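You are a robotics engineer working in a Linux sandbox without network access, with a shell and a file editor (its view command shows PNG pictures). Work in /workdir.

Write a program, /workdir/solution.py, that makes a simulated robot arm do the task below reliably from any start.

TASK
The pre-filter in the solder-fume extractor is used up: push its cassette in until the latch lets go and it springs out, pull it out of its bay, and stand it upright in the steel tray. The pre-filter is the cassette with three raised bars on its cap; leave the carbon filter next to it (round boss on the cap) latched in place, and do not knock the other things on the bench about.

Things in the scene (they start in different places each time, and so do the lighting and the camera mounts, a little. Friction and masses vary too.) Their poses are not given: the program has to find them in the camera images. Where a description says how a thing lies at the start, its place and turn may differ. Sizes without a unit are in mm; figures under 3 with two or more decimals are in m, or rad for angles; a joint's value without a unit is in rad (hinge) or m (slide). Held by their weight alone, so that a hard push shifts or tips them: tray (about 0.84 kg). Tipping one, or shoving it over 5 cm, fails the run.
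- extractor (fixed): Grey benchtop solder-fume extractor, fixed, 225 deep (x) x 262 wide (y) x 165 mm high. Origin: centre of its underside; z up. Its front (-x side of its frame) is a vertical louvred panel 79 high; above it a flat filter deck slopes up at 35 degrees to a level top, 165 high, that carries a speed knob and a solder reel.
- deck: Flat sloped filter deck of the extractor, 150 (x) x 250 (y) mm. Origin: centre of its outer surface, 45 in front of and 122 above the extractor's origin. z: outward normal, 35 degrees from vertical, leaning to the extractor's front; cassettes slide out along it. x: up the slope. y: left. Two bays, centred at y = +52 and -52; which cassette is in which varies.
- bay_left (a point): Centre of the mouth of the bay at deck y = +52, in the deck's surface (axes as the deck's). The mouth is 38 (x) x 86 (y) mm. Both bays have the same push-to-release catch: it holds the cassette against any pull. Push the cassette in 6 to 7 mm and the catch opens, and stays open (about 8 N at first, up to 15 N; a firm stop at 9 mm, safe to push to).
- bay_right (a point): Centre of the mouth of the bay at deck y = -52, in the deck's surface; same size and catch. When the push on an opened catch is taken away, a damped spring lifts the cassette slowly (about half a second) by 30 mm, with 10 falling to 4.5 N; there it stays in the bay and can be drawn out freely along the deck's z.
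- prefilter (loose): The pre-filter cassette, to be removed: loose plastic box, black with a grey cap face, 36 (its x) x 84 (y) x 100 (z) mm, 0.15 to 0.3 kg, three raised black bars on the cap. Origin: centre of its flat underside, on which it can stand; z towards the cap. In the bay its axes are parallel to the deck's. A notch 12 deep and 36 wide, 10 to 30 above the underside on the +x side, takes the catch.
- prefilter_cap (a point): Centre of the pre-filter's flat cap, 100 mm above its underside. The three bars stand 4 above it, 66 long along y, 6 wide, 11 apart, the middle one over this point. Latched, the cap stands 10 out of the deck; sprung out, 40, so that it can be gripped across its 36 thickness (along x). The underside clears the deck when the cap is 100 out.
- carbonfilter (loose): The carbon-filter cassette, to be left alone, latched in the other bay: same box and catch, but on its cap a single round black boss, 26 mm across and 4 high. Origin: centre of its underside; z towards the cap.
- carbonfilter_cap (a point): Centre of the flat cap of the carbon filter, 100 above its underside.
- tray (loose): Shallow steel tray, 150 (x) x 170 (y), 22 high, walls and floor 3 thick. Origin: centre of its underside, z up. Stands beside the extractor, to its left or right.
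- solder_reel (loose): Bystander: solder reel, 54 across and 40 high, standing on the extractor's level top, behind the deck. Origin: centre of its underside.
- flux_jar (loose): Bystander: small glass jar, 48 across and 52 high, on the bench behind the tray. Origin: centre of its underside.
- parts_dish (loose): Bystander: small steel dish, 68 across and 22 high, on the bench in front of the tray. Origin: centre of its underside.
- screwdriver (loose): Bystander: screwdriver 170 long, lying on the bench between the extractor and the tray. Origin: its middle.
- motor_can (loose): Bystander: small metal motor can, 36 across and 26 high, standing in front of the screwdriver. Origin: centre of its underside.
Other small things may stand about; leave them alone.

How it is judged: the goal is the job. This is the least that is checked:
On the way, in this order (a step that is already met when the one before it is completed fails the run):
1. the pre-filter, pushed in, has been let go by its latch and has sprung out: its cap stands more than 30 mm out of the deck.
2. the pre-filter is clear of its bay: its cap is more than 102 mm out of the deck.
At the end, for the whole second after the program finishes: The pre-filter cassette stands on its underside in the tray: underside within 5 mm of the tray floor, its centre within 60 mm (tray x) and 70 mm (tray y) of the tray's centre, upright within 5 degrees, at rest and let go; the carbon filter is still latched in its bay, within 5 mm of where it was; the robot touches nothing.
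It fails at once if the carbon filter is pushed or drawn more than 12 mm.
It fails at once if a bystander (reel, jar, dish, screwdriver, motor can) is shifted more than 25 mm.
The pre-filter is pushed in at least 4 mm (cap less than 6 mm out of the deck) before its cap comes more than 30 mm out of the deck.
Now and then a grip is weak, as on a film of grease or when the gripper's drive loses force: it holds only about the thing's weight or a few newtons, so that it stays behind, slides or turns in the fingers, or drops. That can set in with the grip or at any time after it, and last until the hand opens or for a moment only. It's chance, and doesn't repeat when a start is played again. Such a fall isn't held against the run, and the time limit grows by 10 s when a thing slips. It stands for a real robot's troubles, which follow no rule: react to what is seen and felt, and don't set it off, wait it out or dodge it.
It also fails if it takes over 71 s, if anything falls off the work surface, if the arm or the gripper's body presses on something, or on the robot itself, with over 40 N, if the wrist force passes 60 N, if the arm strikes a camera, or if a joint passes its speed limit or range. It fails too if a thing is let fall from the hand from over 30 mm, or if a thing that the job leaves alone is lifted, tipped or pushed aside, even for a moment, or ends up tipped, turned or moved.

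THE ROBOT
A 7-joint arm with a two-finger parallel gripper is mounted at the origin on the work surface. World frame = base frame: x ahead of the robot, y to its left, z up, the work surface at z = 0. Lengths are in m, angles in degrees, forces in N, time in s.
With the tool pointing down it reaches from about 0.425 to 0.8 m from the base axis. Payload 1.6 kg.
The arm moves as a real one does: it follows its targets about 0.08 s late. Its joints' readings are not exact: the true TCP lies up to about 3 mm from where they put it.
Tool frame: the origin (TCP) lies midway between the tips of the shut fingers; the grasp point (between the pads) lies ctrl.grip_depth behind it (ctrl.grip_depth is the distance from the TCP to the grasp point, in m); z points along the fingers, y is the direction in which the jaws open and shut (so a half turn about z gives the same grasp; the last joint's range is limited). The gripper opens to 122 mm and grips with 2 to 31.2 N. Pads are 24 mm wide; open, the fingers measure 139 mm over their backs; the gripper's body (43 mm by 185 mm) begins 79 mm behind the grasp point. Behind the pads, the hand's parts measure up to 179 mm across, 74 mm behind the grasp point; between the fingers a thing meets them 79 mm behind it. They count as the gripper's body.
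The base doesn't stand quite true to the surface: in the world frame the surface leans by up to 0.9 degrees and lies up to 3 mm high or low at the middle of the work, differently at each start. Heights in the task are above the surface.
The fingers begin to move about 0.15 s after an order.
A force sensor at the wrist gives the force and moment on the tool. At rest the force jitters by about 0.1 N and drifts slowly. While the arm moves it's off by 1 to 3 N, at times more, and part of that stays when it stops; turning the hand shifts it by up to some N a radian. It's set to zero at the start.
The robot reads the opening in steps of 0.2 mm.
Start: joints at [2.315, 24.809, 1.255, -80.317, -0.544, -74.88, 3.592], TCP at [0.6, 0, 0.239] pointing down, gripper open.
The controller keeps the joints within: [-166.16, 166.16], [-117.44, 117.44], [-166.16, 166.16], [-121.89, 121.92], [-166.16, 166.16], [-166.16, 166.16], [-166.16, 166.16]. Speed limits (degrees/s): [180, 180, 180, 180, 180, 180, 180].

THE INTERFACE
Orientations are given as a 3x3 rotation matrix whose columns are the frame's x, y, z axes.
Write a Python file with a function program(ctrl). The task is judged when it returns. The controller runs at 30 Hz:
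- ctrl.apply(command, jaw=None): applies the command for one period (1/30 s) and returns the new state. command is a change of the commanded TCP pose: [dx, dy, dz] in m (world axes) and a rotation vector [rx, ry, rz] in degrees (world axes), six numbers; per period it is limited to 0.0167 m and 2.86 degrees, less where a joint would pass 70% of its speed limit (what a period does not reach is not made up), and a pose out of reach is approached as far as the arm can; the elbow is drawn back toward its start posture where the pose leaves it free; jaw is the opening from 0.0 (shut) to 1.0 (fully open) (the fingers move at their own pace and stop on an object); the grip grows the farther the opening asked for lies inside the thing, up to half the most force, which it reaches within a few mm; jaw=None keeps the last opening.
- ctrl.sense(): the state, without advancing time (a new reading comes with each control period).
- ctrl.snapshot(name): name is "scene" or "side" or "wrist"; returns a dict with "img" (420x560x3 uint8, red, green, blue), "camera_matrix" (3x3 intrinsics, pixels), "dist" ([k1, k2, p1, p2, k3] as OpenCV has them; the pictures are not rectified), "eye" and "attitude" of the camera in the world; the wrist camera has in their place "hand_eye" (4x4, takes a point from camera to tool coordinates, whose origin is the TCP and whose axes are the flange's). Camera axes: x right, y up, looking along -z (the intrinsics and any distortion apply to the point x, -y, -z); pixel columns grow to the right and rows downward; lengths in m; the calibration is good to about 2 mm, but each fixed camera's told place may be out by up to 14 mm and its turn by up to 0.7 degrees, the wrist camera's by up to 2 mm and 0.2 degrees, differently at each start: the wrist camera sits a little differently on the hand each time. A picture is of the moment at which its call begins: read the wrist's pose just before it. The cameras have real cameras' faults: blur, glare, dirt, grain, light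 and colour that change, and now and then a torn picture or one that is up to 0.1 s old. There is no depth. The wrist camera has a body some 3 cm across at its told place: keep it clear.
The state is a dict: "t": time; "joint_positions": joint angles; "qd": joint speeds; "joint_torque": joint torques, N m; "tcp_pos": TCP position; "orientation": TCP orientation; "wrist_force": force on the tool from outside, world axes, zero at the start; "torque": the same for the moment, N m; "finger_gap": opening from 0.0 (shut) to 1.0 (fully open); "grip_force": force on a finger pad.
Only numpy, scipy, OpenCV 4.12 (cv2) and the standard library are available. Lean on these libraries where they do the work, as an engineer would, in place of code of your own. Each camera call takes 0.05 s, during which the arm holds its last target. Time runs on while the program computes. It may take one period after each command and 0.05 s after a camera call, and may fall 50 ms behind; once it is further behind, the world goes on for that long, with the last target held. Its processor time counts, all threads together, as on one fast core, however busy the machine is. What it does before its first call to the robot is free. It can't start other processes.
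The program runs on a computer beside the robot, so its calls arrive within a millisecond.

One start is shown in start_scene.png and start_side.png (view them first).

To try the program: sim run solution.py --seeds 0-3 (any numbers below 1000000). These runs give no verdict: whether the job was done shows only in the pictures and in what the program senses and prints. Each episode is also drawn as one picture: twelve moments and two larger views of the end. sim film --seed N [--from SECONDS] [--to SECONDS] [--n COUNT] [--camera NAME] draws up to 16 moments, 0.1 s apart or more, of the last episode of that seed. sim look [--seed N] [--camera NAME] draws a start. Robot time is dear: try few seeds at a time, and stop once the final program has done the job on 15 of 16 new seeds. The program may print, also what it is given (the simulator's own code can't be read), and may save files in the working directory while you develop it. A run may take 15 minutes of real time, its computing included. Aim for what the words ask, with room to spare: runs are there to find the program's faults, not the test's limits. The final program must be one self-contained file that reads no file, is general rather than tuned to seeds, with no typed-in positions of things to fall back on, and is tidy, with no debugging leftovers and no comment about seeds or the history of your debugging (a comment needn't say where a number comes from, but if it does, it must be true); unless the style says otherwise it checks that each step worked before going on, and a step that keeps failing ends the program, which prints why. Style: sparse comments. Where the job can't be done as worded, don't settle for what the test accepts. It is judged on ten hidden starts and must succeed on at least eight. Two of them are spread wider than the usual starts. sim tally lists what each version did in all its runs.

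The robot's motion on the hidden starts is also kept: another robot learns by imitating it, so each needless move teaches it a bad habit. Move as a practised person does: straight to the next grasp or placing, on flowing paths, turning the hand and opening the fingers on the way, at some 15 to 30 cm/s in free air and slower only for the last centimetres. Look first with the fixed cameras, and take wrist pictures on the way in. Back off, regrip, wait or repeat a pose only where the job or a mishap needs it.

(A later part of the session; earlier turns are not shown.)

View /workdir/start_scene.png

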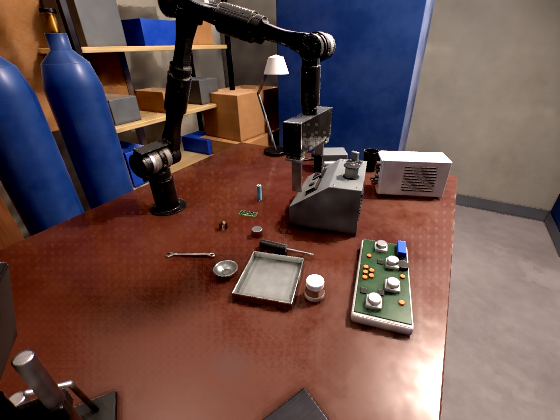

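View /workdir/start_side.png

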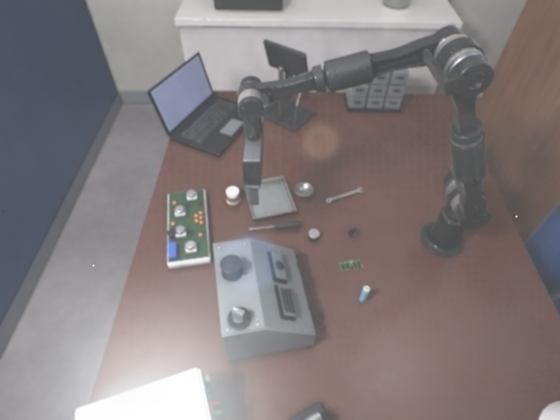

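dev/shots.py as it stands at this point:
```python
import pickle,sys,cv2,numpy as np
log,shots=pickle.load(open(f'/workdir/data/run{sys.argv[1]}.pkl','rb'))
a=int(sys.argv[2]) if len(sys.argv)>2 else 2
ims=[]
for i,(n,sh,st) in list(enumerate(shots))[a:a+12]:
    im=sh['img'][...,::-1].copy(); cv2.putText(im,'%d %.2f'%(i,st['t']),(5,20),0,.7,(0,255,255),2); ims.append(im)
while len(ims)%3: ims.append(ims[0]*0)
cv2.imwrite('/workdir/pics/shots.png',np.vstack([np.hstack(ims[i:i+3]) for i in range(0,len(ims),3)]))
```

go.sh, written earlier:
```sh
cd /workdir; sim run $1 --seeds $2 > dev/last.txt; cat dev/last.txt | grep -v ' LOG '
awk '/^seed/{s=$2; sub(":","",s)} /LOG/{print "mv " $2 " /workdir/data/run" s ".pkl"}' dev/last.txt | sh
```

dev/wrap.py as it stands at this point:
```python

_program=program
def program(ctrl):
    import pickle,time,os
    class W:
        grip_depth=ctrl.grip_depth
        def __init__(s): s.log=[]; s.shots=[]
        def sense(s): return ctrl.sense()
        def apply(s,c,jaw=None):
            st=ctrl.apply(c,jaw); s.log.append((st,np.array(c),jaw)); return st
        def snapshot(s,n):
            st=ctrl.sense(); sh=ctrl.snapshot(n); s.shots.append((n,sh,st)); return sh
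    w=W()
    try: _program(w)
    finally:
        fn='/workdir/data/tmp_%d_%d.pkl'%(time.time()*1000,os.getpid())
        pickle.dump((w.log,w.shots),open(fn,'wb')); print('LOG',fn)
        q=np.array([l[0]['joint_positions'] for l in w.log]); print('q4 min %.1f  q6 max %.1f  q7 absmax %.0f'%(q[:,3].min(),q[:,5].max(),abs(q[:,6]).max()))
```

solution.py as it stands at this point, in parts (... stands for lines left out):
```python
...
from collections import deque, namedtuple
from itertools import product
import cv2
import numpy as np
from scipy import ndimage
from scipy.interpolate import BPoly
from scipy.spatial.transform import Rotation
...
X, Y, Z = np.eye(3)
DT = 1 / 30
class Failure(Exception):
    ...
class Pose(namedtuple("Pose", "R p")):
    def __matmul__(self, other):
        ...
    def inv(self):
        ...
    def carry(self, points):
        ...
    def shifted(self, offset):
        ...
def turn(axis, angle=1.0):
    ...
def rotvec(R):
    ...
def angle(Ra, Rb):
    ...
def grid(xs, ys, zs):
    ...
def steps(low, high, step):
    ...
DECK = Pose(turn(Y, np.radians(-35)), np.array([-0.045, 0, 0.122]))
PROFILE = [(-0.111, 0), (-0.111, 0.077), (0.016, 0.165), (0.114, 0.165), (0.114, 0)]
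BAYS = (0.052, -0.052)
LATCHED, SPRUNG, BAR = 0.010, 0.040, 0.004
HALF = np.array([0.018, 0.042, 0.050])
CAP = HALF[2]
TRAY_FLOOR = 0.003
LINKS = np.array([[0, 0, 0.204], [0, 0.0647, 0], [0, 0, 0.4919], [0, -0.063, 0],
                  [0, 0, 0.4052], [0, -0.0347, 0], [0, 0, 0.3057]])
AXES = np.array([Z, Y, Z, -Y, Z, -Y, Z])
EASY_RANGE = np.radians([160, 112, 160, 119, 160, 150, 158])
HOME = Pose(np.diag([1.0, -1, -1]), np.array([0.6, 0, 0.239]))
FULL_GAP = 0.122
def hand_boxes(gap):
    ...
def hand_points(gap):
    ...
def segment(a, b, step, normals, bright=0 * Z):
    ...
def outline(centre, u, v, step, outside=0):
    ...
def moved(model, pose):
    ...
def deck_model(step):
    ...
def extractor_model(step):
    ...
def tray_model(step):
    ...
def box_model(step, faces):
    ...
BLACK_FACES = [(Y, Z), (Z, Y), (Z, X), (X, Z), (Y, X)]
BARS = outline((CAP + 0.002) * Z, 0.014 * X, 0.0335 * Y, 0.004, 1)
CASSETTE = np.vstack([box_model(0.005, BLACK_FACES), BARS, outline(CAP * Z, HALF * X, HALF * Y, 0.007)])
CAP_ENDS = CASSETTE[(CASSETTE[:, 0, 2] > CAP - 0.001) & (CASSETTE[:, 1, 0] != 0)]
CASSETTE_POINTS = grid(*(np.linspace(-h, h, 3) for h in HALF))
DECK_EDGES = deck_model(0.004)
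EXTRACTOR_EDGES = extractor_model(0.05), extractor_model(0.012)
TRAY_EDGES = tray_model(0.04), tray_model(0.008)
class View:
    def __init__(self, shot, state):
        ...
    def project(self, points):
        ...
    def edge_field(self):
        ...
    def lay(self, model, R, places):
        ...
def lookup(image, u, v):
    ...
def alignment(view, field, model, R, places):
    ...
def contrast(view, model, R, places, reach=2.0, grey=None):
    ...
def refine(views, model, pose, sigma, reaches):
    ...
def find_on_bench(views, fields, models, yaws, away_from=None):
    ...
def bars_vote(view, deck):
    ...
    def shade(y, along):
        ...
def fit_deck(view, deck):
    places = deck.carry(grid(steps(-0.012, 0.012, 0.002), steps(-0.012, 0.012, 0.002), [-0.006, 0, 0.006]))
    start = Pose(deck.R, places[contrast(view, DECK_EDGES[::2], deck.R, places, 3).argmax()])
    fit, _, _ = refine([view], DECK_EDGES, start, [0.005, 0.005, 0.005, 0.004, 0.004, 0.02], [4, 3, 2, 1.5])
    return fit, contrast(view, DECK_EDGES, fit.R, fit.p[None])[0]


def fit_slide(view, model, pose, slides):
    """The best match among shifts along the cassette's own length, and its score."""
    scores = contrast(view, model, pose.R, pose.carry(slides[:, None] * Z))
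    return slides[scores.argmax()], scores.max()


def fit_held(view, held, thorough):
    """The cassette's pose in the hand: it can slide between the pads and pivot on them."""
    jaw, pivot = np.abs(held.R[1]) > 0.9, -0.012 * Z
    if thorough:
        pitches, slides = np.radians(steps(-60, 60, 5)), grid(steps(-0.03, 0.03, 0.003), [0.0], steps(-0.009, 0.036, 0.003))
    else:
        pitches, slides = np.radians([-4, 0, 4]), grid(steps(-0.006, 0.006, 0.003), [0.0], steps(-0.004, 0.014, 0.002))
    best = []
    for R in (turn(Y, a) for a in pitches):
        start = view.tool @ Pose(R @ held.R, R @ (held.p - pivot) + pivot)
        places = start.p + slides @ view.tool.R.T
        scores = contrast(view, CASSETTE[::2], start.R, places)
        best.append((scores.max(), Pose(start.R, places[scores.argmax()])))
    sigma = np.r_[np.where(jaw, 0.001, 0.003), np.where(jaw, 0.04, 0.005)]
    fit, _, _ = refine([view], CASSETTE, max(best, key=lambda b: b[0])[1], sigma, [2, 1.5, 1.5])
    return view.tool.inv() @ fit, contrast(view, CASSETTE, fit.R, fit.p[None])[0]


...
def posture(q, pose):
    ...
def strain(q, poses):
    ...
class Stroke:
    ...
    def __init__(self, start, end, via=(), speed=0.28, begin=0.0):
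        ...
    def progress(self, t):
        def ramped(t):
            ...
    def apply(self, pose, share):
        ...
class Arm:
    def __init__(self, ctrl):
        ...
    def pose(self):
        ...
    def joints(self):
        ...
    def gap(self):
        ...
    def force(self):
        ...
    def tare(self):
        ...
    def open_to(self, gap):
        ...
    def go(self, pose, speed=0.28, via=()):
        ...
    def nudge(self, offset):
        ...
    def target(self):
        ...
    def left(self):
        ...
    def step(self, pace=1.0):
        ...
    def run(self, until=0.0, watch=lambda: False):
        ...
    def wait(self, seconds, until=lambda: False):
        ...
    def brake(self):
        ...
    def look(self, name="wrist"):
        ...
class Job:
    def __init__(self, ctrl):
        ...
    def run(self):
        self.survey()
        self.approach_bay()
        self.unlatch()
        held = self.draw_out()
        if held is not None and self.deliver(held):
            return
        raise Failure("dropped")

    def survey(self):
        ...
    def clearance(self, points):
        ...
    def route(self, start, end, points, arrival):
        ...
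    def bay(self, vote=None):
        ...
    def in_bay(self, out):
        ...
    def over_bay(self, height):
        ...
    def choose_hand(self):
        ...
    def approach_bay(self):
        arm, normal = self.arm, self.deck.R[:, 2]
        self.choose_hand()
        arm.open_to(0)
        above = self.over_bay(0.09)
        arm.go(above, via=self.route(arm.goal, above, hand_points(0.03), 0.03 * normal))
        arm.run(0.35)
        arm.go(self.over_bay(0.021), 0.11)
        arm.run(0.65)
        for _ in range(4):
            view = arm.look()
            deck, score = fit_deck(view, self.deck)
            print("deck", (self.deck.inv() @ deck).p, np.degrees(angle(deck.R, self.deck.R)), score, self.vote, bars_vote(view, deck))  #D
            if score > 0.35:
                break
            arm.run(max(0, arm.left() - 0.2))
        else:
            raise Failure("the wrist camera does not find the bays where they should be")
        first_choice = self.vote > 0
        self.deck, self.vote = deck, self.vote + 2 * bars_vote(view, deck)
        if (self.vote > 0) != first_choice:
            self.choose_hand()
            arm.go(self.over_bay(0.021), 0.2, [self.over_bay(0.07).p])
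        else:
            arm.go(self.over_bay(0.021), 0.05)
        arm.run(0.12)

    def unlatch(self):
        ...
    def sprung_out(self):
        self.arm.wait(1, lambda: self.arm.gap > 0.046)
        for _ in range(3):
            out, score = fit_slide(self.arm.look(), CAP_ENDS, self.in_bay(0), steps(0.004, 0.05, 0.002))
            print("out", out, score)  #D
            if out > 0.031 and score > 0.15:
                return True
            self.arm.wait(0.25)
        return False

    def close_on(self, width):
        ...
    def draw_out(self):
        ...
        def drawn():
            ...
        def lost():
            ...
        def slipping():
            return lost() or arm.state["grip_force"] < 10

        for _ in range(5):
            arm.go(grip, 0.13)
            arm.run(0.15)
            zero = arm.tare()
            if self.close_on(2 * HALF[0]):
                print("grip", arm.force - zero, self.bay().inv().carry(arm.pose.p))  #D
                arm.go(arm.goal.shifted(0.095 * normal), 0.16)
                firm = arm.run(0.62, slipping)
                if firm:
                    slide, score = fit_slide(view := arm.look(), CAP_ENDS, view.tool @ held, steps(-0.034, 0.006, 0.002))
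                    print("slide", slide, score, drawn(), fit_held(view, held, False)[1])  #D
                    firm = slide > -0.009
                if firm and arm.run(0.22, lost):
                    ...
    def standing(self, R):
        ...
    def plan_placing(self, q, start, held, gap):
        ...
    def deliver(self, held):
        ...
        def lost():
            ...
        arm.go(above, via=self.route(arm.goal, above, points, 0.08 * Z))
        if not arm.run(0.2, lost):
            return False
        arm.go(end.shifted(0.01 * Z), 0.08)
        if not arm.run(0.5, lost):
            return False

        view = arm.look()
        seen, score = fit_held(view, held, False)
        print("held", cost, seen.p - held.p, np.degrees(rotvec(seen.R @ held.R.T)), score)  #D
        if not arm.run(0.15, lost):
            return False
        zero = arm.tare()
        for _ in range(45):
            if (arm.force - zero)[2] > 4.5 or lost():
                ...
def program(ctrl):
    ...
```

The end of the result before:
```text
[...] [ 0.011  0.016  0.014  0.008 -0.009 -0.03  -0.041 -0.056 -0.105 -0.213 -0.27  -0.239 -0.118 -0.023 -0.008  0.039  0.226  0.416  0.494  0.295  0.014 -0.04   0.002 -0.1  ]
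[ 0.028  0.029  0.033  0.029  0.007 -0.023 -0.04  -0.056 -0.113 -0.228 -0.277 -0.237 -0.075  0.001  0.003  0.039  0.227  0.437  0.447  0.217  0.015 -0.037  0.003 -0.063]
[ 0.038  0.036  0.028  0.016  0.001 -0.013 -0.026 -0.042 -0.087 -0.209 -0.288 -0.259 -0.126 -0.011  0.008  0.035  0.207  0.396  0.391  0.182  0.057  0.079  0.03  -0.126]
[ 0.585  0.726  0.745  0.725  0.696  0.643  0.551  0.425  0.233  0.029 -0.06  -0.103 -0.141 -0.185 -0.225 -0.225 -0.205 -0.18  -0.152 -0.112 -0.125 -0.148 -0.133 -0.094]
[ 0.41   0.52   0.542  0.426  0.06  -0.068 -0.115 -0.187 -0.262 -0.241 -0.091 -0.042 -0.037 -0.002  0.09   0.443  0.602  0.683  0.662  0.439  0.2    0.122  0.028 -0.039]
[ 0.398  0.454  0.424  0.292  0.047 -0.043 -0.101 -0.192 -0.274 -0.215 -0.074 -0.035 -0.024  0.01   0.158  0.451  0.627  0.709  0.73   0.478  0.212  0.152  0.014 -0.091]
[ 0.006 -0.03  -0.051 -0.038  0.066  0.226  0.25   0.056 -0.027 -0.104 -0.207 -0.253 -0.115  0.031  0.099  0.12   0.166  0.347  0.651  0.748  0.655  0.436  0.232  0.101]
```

```bash
cd /workdir; python3 - <<'E'
s=open('solution.py').read()
a=s.index("def fit_slide"); b=s.index("def fit_held")
s=s[:a]+'''def cap_is_at(view, cassette):
    """Whether the cap is within 6 mm of its expected place rather than farther along the cassette."""
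    slides = steps(-0.034, 0.006, 0.002)
    scores = contrast(view, CAP_ENDS, cassette.R, cassette.carry(slides[:, None] * Z))
    print("cap", slides[scores.argmax()], scores.max(), scores[slides > -0.007].max())  #D
    return scores[slides > -0.007].max() > max(0.2, 0.6 * scores.max())


'''+s[b:]
s=s.replace('''            out, score = fit_slide(self.arm.look(), CAP_ENDS, self.in_bay(0), steps(0.004, 0.05, 0.002))
            print("out", out, score)  #D
            if out > 0.031 and score > 0.15:
''','''            if cap_is_at(self.arm.look(), self.in_bay(SPRUNG)):
''')
a=s.index("                    slide, score = fit_slide(view :="); b=s.index("                if firm and arm.run(0.22")
s=s[:a]+'''                    view = arm.look()
                    firm = cap_is_at(view, view.tool @ held)
'''+s[b:]
open('solution.py','w').write(s)
E
cat solution.py dev/wrap.py > dev/w.py; bash dev/go.sh dev/w.py 2-5; python3 dev/shots.py 3; python3 dev/t6.py 3 >/dev/null
```

```text
seed 2: ran (11.02 s, 0.42 s of it while the program computed)
  peaks (forces smoothed over 0.04 s; joint_speed as a share of its limit): {'wrist_N': 20.0, 'joint_speed': 0.35}
  printed:
    deck [ 0.0022 -0.0032 -0.0012] 0.7818530633220594 0.701957 -0.37003876089825744 -0.32776329547953786
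    push 0.014964590675471871 0.005037287878559632 19.23158483575547 [-0.0007 -0.0049  0.0091]
    cap 2.7755575615628914e-17 0.48533204 0.48533204
    grip [-1.808  -1.1325 -1.8493] [ 0.0001 -0.0071  0.009 ]
    cap -0.001999999999999974 0.41661552 0.41661552
    held 0.0 [ 0.003   0.0003 -0.0022] [ 0.1222 -0.5634 -0.0995] 0.5687557
    down [ 0.0013  0.0033 -0.004 ] [-0.7146  0.3584  5.2221]
    The pre-filter stands in the tray.
    q4 min -116.6  q6 max -51.1  q7 absmax 71
seed 3: ran (11.2 s, 0.27 s of it while the program computed)
  peaks (forces smoothed over 0.04 s; joint_speed as a share of its limit): {'wrist_N': 20.59, 'joint_speed': 0.51}
  printed:
    deck [ 0.0005  0.0025 -0.003 ] 0.17205135725264778 0.8638835 0.1848296242828002 0.5570946453349584
    push 0.015129115028985509 0.005709056551339393 19.01087105048282 [-0.0023 -0.0008  0.0078]
    cap -0.001999999999999974 0.6774643 0.6774643
    grip [-0.003  -0.0689 -1.5316] [-0.0004  0.0026  0.0093]
    cap -0.001999999999999974 0.6134317 0.6134317
    held 0.0 [-0.0013  0.0005 -0.0002] [ 0.088  -2.2844 -0.0052] 0.59345895
    down [-0.0002  0.0022 -0.0048] [-0.72    0.3436  4.6053]
    The pre-filter stands in the tray.
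    q4 min -118.8  q6 max -38.7  q7 absmax 107
seed 4: ran (11.31 s, 0.41 s of it while the program computed)
  peaks (forces smoothed over 0.04 s; joint_speed as a share of its limit): {'wrist_N': 21.85, 'joint_speed': 0.37}
  printed:
    deck [ 0.0087 -0.0026 -0.0024] 0.06771316880045247 0.87684464 -0.34351652948879086 -0.5547850270362826
    push 0.017971943957075756 0.008193548318759365 17.831686205021086 [ 0.0001 -0.0035  0.0103]
    cap -0.001999999999999974 0.61842746 0.61842746
    grip [-0.9651 -0.5926 -0.1527] [-0.     -0.0058  0.0083]
    cap -0.005999999999999978 0.50981146 0.50981146
    held 0.0 [ 0.0016  0.0004 -0.0017] [ 0.1003 -2.937  -0.0449] 0.5413228
    down [ 0.0011  0.001  -0.0046] [ 0.5031 -0.2863  5.3975]
    The pre-filter stands in the tray.
    q4 min -116.0  q6 max -39.6  q7 absmax 92
seed 5: ran (10.87 s, 0.31 s of it while the program computed)
  peaks (forces smoothed over 0.04 s; joint_speed as a share of its limit): {'wrist_N': 19.74, 'joint_speed': 0.45}
  printed:
    deck [-0.0011  0.0027 -0.0051] 0.42141038797336927 0.7785002 0.2516270671028388 0.4698926138051912
    push 0.019295754927483144 0.009651162209012016 17.657230012455216 [-0.0029 -0.0003  0.0138]
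    cap -0.001999999999999974 0.5749993 0.5749993
    grip [0.0902 0.5369 1.6151] [0.0005 0.0046 0.0099]
    cap 2.7755575615628914e-17 0.5228952 0.5228952
    held 0.0 [-0.0022  0.0007 -0.0013] [-0.0187 -3.0631  0.0881] 0.45764914
    down [-0.0002  0.0016  0.0001] [-0.7629 -0.8974  4.5499]
    The pre-filter stands in the tray.
    q4 min -118.3  q6 max -43.2  q7 absmax 100
seed 2 drawn, picture: /workdir/pics/film_35_2.png
seed 3 drawn, picture: /workdir/pics/film_35_3.png
seed 4 drawn, picture: /workdir/pics/film_35_4.png
seed 5 drawn, picture: /workdir/pics/film_35_5.png
4 run
```

View /workdir/pics/film_35_4.png

View /workdir/pics/shots.png

View /workdir/pics/plot.png

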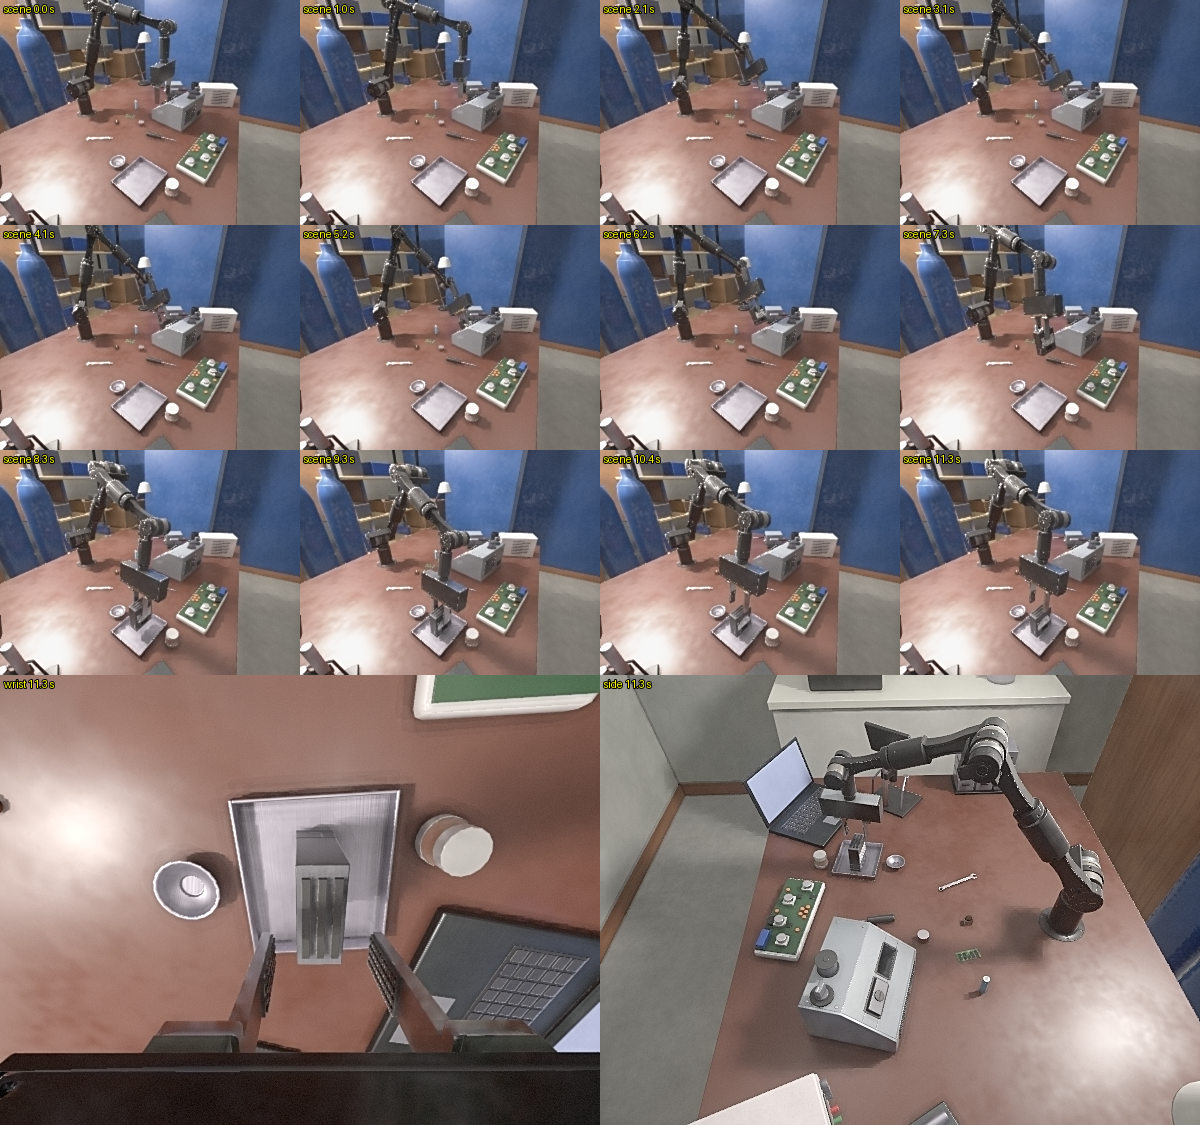

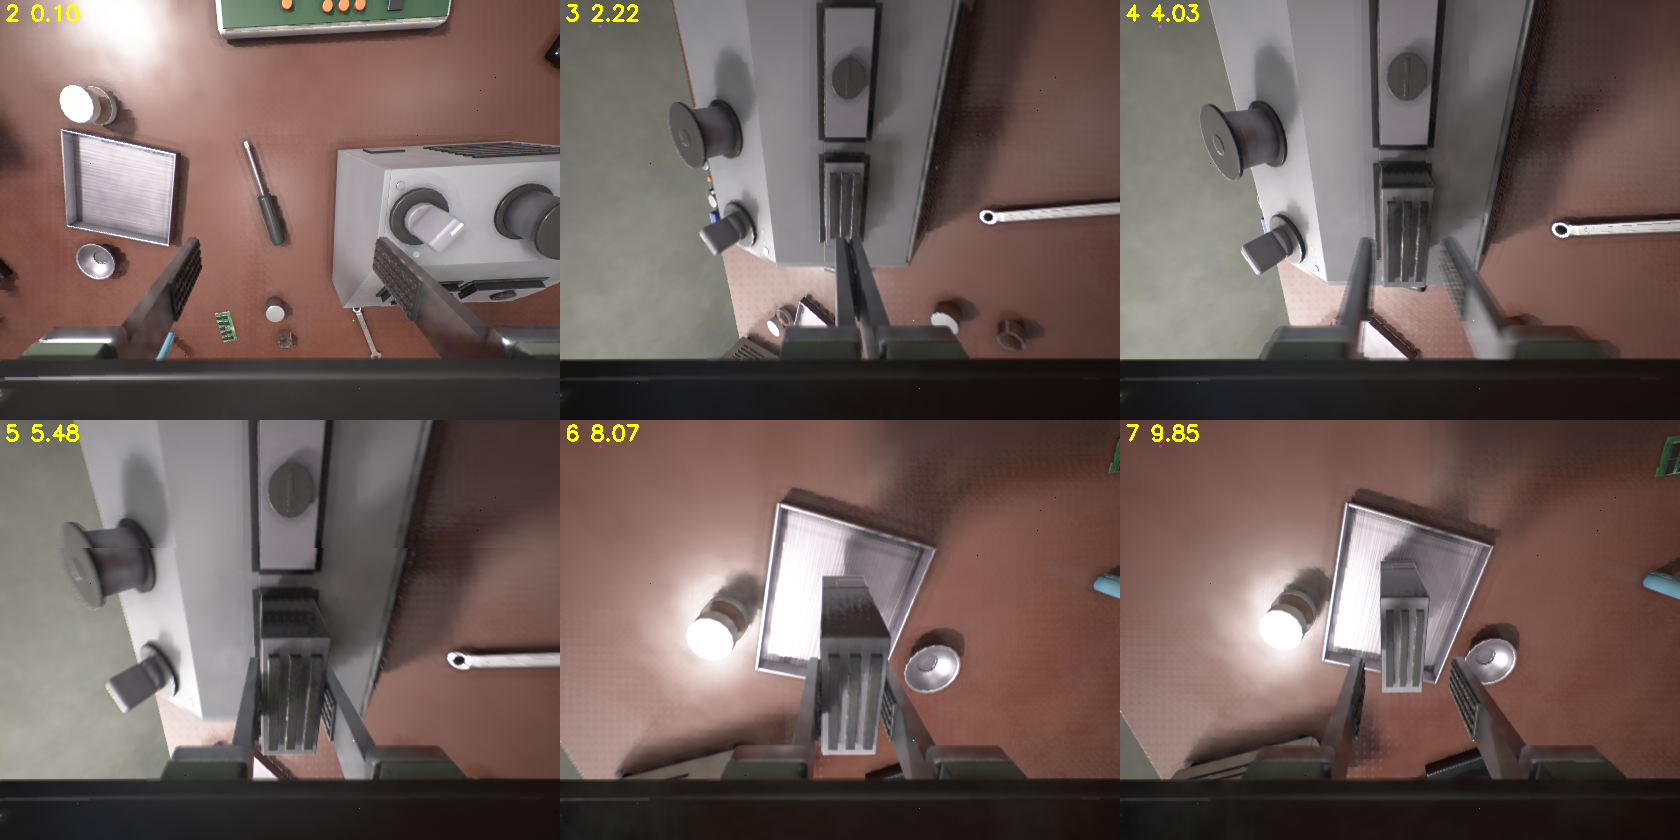

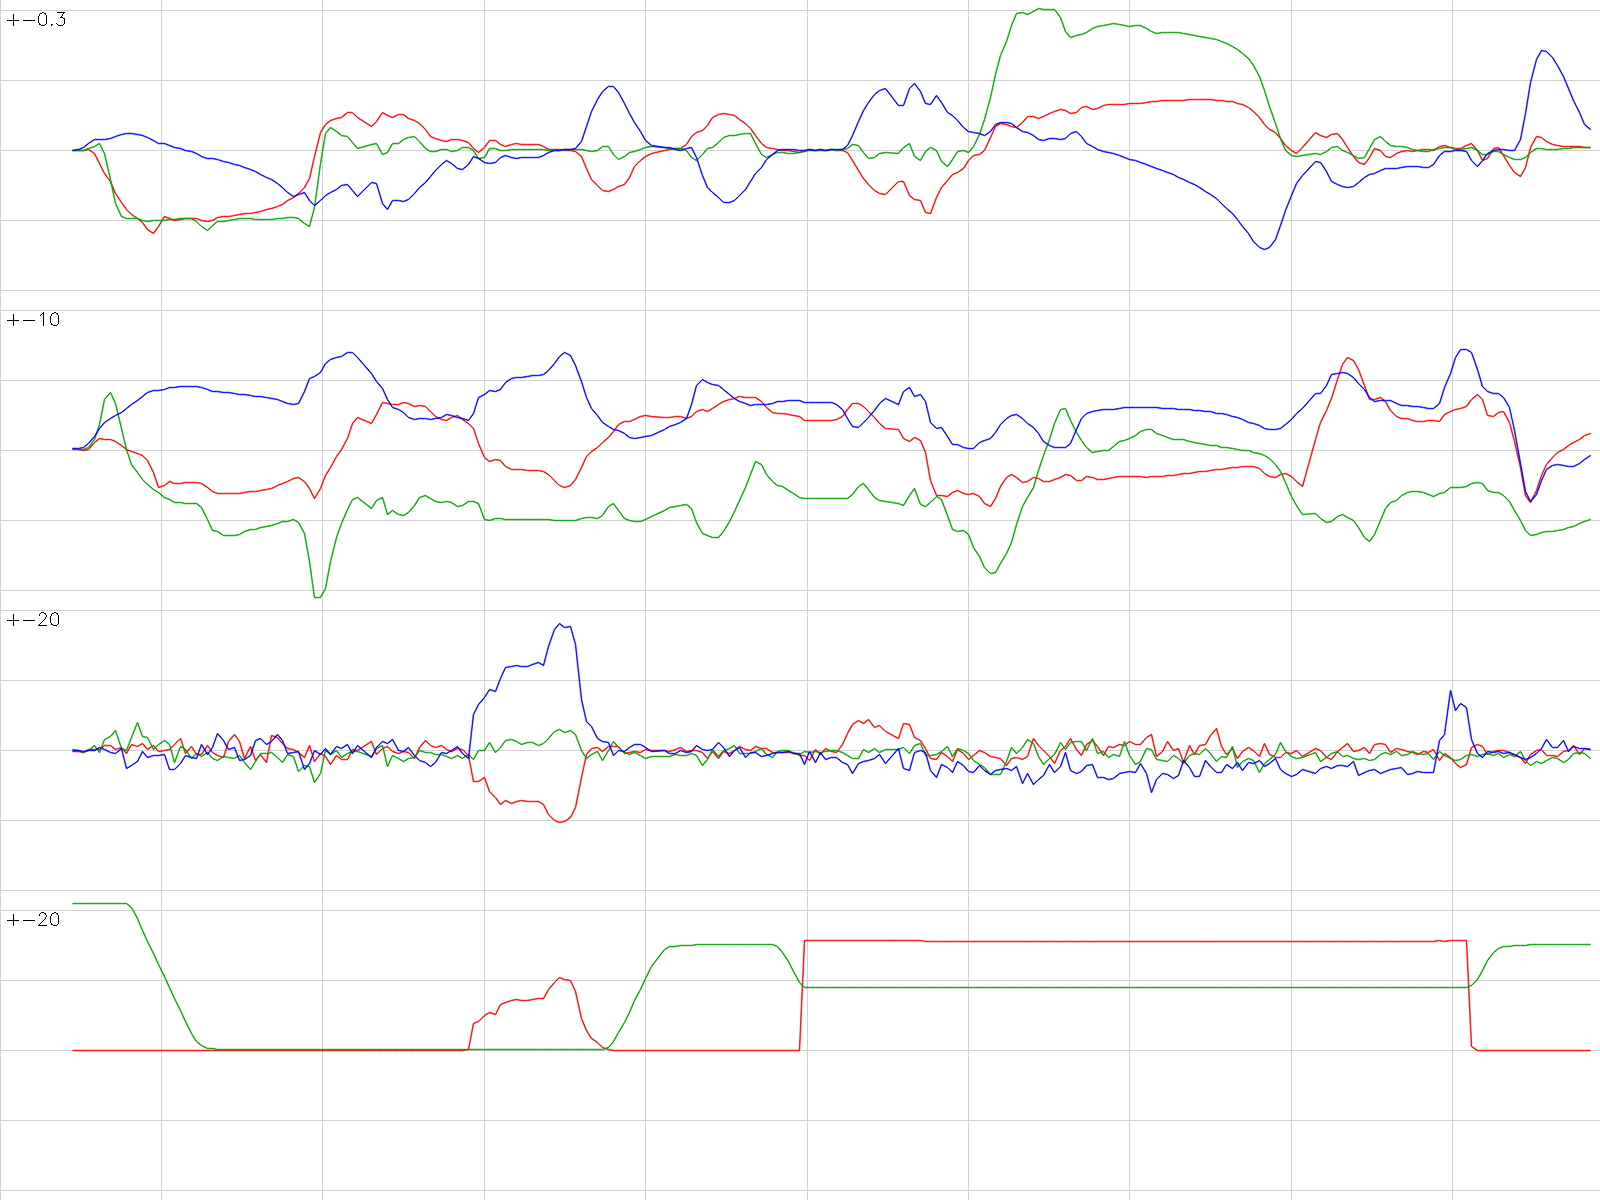

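```bash
cd /workdir; python3 - <<'E'
s=open('dev/wrap.py').read()
s=s.replace("def __init__(s): s.log=[]; s.shots=[]","def __init__(s): s.log=[]; s.shots=[]; s.n=0; s.t0=None")
s=s.replace("            st=ctrl.apply(c,jaw);","""            if INJ:
                if s.t0 is None and s.log and s.log[-1][0]['grip_force']>12 and s.log[-1][0]['finger_gap']>.25: s.t0=s.log[-1][0]['t']
                if s.t0 is not None and 0<s.log[-1][0]['t']-s.t0-when<span and jaw==0: jaw=gap/122
            st=ctrl.apply(c,jaw);""")
s=s.replace("    w=W()\n","""    w=W()
    if INJ:
        rng=np.random.default_rng(); when=rng.uniform(*INJ[:2]); gap=INJ[2]; span=INJ[3]; print('inject at %.2f'%when)
""")
s=s.replace("_program=program","_program=program\nINJ=None")
open('dev/wrap.py','w').write(s)
s=open('solution.py').read()
s=s.replace('''        raise Failure("dropped")''','''        arm=self.arm; arm.brake(); arm.open_to(.11); arm.wait(.8)
        for n in ("scene","side","wrist"): arm.look(n)
        raise Failure("dropped")''')
open('dev/w.py','w').write(s+open('dev/wrap.py').read().replace('INJ=None','INJ=(0.7,2.7,36.6,.35)'))
E
bash dev/go.sh dev/w.py 6-13 | grep -v "^    \(cap\|grip\)"
cat > dev/last3.py <<'E'
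import pickle,sys,cv2,numpy as np
rows=[]
for s in sys.argv[1:]:
    log,shots=pickle.load(open(f'/workdir/data/run{s}.pkl','rb'))
    r=np.hstack([x[1]['img'][...,::-1] for x in shots[-3:]]).copy(); cv2.putText(r,s,(5,25),0,.9,(0,255,255),2); rows.append(r)
for i in range(0,len(rows),4): cv2.imwrite(f'/workdir/pics/l{i}.png',np.vstack(rows[i:i+4]))
E
python3 dev/last3.py 6 7 8 9 10 11 12 13
```

View /workdir/pics/l0.png

View /workdir/pics/l4.png

```text
seed 6: ran (10.8 s, 0.3 s of it while the program computed)
  peaks (forces smoothed over 0.04 s; joint_speed as a share of its limit): {'wrist_N': 21.03, 'joint_speed': 0.37}
  printed:
    inject at 1.73
    deck [ 0.0001 -0.0013 -0.0023] 0.06572507403761828 0.7759582 -0.43493635961558175 -0.35617010565630713
    push 0.014458063806131065 0.004217851005065675 17.696217151113245 [-0.0003 -0.0019  0.0093]
    held 0.0 [0.0034 0.0003 0.0028] [ 0.1301 -4.4269 -0.1019] 0.55211794
    down [ 0.002   0.0038 -0.0009] [-0.9808  0.2208  4.7032]
    The pre-filter stands in the tray.
    q4 min -116.2  q6 max -49.1  q7 absmax 76
seed 7: ran (11.29 s, 0.39 s of it while the program computed)
  peaks (forces smoothed over 0.04 s; joint_speed as a share of its limit): {'wrist_N': 23.47, 'joint_speed': 0.49}
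  printed:
    inject at 1.62
    deck [ 0.0013  0.0022 -0.002 ] 0.050217028319857526 0.78151715 0.2683599798093439 0.38301524380444996
    push 0.014084677091473381 0.004363529486576286 18.28813698315079 [-0.0011 -0.0009  0.0085]
    held 0.0 [-0.0024  0.      0.0043] [-0.1179 -3.945   0.1232] 0.57553273
    down [ 0.0017  0.0051 -0.0025] [-0.7922 -0.5344  6.1773]
    The pre-filter stands in the tray.
    q4 min -119.1  q6 max -39.1  q7 absmax 109
seed 8: ran (10.03 s, 0.28 s of it while the program computed)
  peaks (forces smoothed over 0.04 s; joint_speed as a share of its limit): {'wrist_N': 21.22, 'joint_speed': 0.36}
  printed:
    inject at 1.97
    deck [-0.0005 -0.0042 -0.0041] 0.054100988881422875 0.67973596 0.5291603344195848 0.1513947617735137
    push 0.01736133938286615 0.00716674939191463 18.849053158557343 [-0.0004 -0.0023  0.0113]
    Stopped: dropped.
    q4 min -116.3  q6 max -42.1  q7 absmax 88
seed 9: ran (11.53 s, 0.4 s of it while the program computed)
  peaks (forces smoothed over 0.04 s; joint_speed as a share of its limit): {'wrist_N': 22.25, 'joint_speed': 0.42}
  printed:
    inject at 1.77
    deck [-0.      0.0025 -0.0037] 0.09641108218833591 0.80676234 -0.25086906195200454 -0.22923024576978362
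    push 0.016762230631031615 0.007494823758713641 22.56449267406327 [-0.0019 -0.0023  0.0075]
    held 0.0 [ 0.0032 -0.0003 -0.0029] [-0.0467  0.8887  0.0211] 0.23533325
    down [ 0.001  -0.0013  0.0013] [-1.2438 -1.6646  7.2701]
    The pre-filter stands in the tray.
    q4 min -110.5  q6 max -32.8  q7 absmax 113
seed 10: ran (11.14 s, 0.38 s of it while the program computed)
  peaks (forces smoothed over 0.04 s; joint_speed as a share of its limit): {'wrist_N': 20.38, 'joint_speed': 0.46}
  printed:
    inject at 0.86
    deck [ 0.0007 -0.004  -0.0041] 0.052450056386414104 0.825268 -0.4974335975239615 -0.016234212535832914
    push 0.017613952525686965 0.008214042090876882 17.477976439279747 [-0.0013 -0.0047  0.0103]
    held 0.0 [-0.0003 -0.0006 -0.0006] [-0.0491 -2.7988  0.0173] 0.65851974
    down [-0.0008 -0.0017 -0.0062] [-0.8717 -0.0426  5.7077]
    The pre-filter stands in the tray.
    q4 min -117.6  q6 max -35.5  q7 absmax 92
seed 11: ran (10.91 s, 0.38 s of it while the program computed)
  peaks (forces smoothed over 0.04 s; joint_speed as a share of its limit): {'wrist_N': 21.45, 'joint_speed': 0.35}
  printed:
    inject at 0.78
    deck [ 0.0036 -0.0032 -0.004 ] 0.021129292743285923 0.64638764 -0.3138631006679823 -0.3070088091158832
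    push 0.017374242282097788 0.007586209109660001 18.119154250767988 [-0.0009 -0.0018  0.0117]
    held 0.0 [-0.0016  0.0006 -0.0016] [ 0.1525 -3.2318 -0.1026] 0.49162567
    down [ 0.0002 -0.0022 -0.0033] [0.0452 0.6528 5.2844]
    The pre-filter stands in the tray.
    q4 min -115.1  q6 max -48.3  q7 absmax 75
seed 12: ran (10.35 s, 0.38 s of it while the program computed)
  peaks (forces smoothed over 0.04 s; joint_speed as a share of its limit): {'wrist_N': 32.14, 'joint_speed': 0.52}
  printed:
    inject at 2.44
    deck [ 0.002   0.0026 -0.0025] 0.0628182848061871 0.8772745 0.23281442317633094 0.5087465578924937
    push 0.015483512578150449 0.005919139261380295 18.74121585671277 [-0.0014 -0.0006  0.009 ]
    held 0.0 [-0.0033  0.0002 -0.0007] [ 0.0218 -3.1382 -0.0051] 0.6468912
    down [0.0081 0.0033 0.028 ] [-2.3904 -0.2296  7.3026]
    The pre-filter stands in the tray.
    q4 min -118.9  q6 max -32.2  q7 absmax 106
seed 13: ran (10.87 s, 0.41 s of it while the program computed)
  peaks (forces smoothed over 0.04 s; joint_speed as a share of its limit): {'wrist_N': 21.44, 'joint_speed': 0.41}
  printed:
    inject at 1.75
    deck [-0.0009  0.0042 -0.0033] 0.08212440489302579 0.80740654 0.3220814943708675 0.5408843424278494
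    push 0.016133379964875395 0.006490672907242613 17.40154062651147 [-0.0032  0.0011  0.0116]
    held 0.0 [0.0058 0.0004 0.0044] [-0.0319 -0.4041  0.0983] 0.403631
    down [ 0.0017 -0.      0.0067] [0.3356 0.3122 5.2224]
    The pre-filter stands in the tray.
    q4 min -118.9  q6 max -44.3  q7 absmax 106
seed 6 drawn, picture: /workdir/pics/film_43_6.png
seed 7 drawn, picture: /workdir/pics/film_43_7.png
seed 8 drawn, picture: /workdir/pics/film_43_8.png
seed 9 drawn, picture: /workdir/pics/film_43_9.png
seed 10 drawn, picture: /workdir/pics/film_43_10.png
seed 11 drawn, picture: /workdir/pics/film_43_11.png
seed 12 drawn, picture: /workdir/pics/film_43_12.png
seed 13 drawn, picture: /workdir/pics/film_43_13.png
8 run
```

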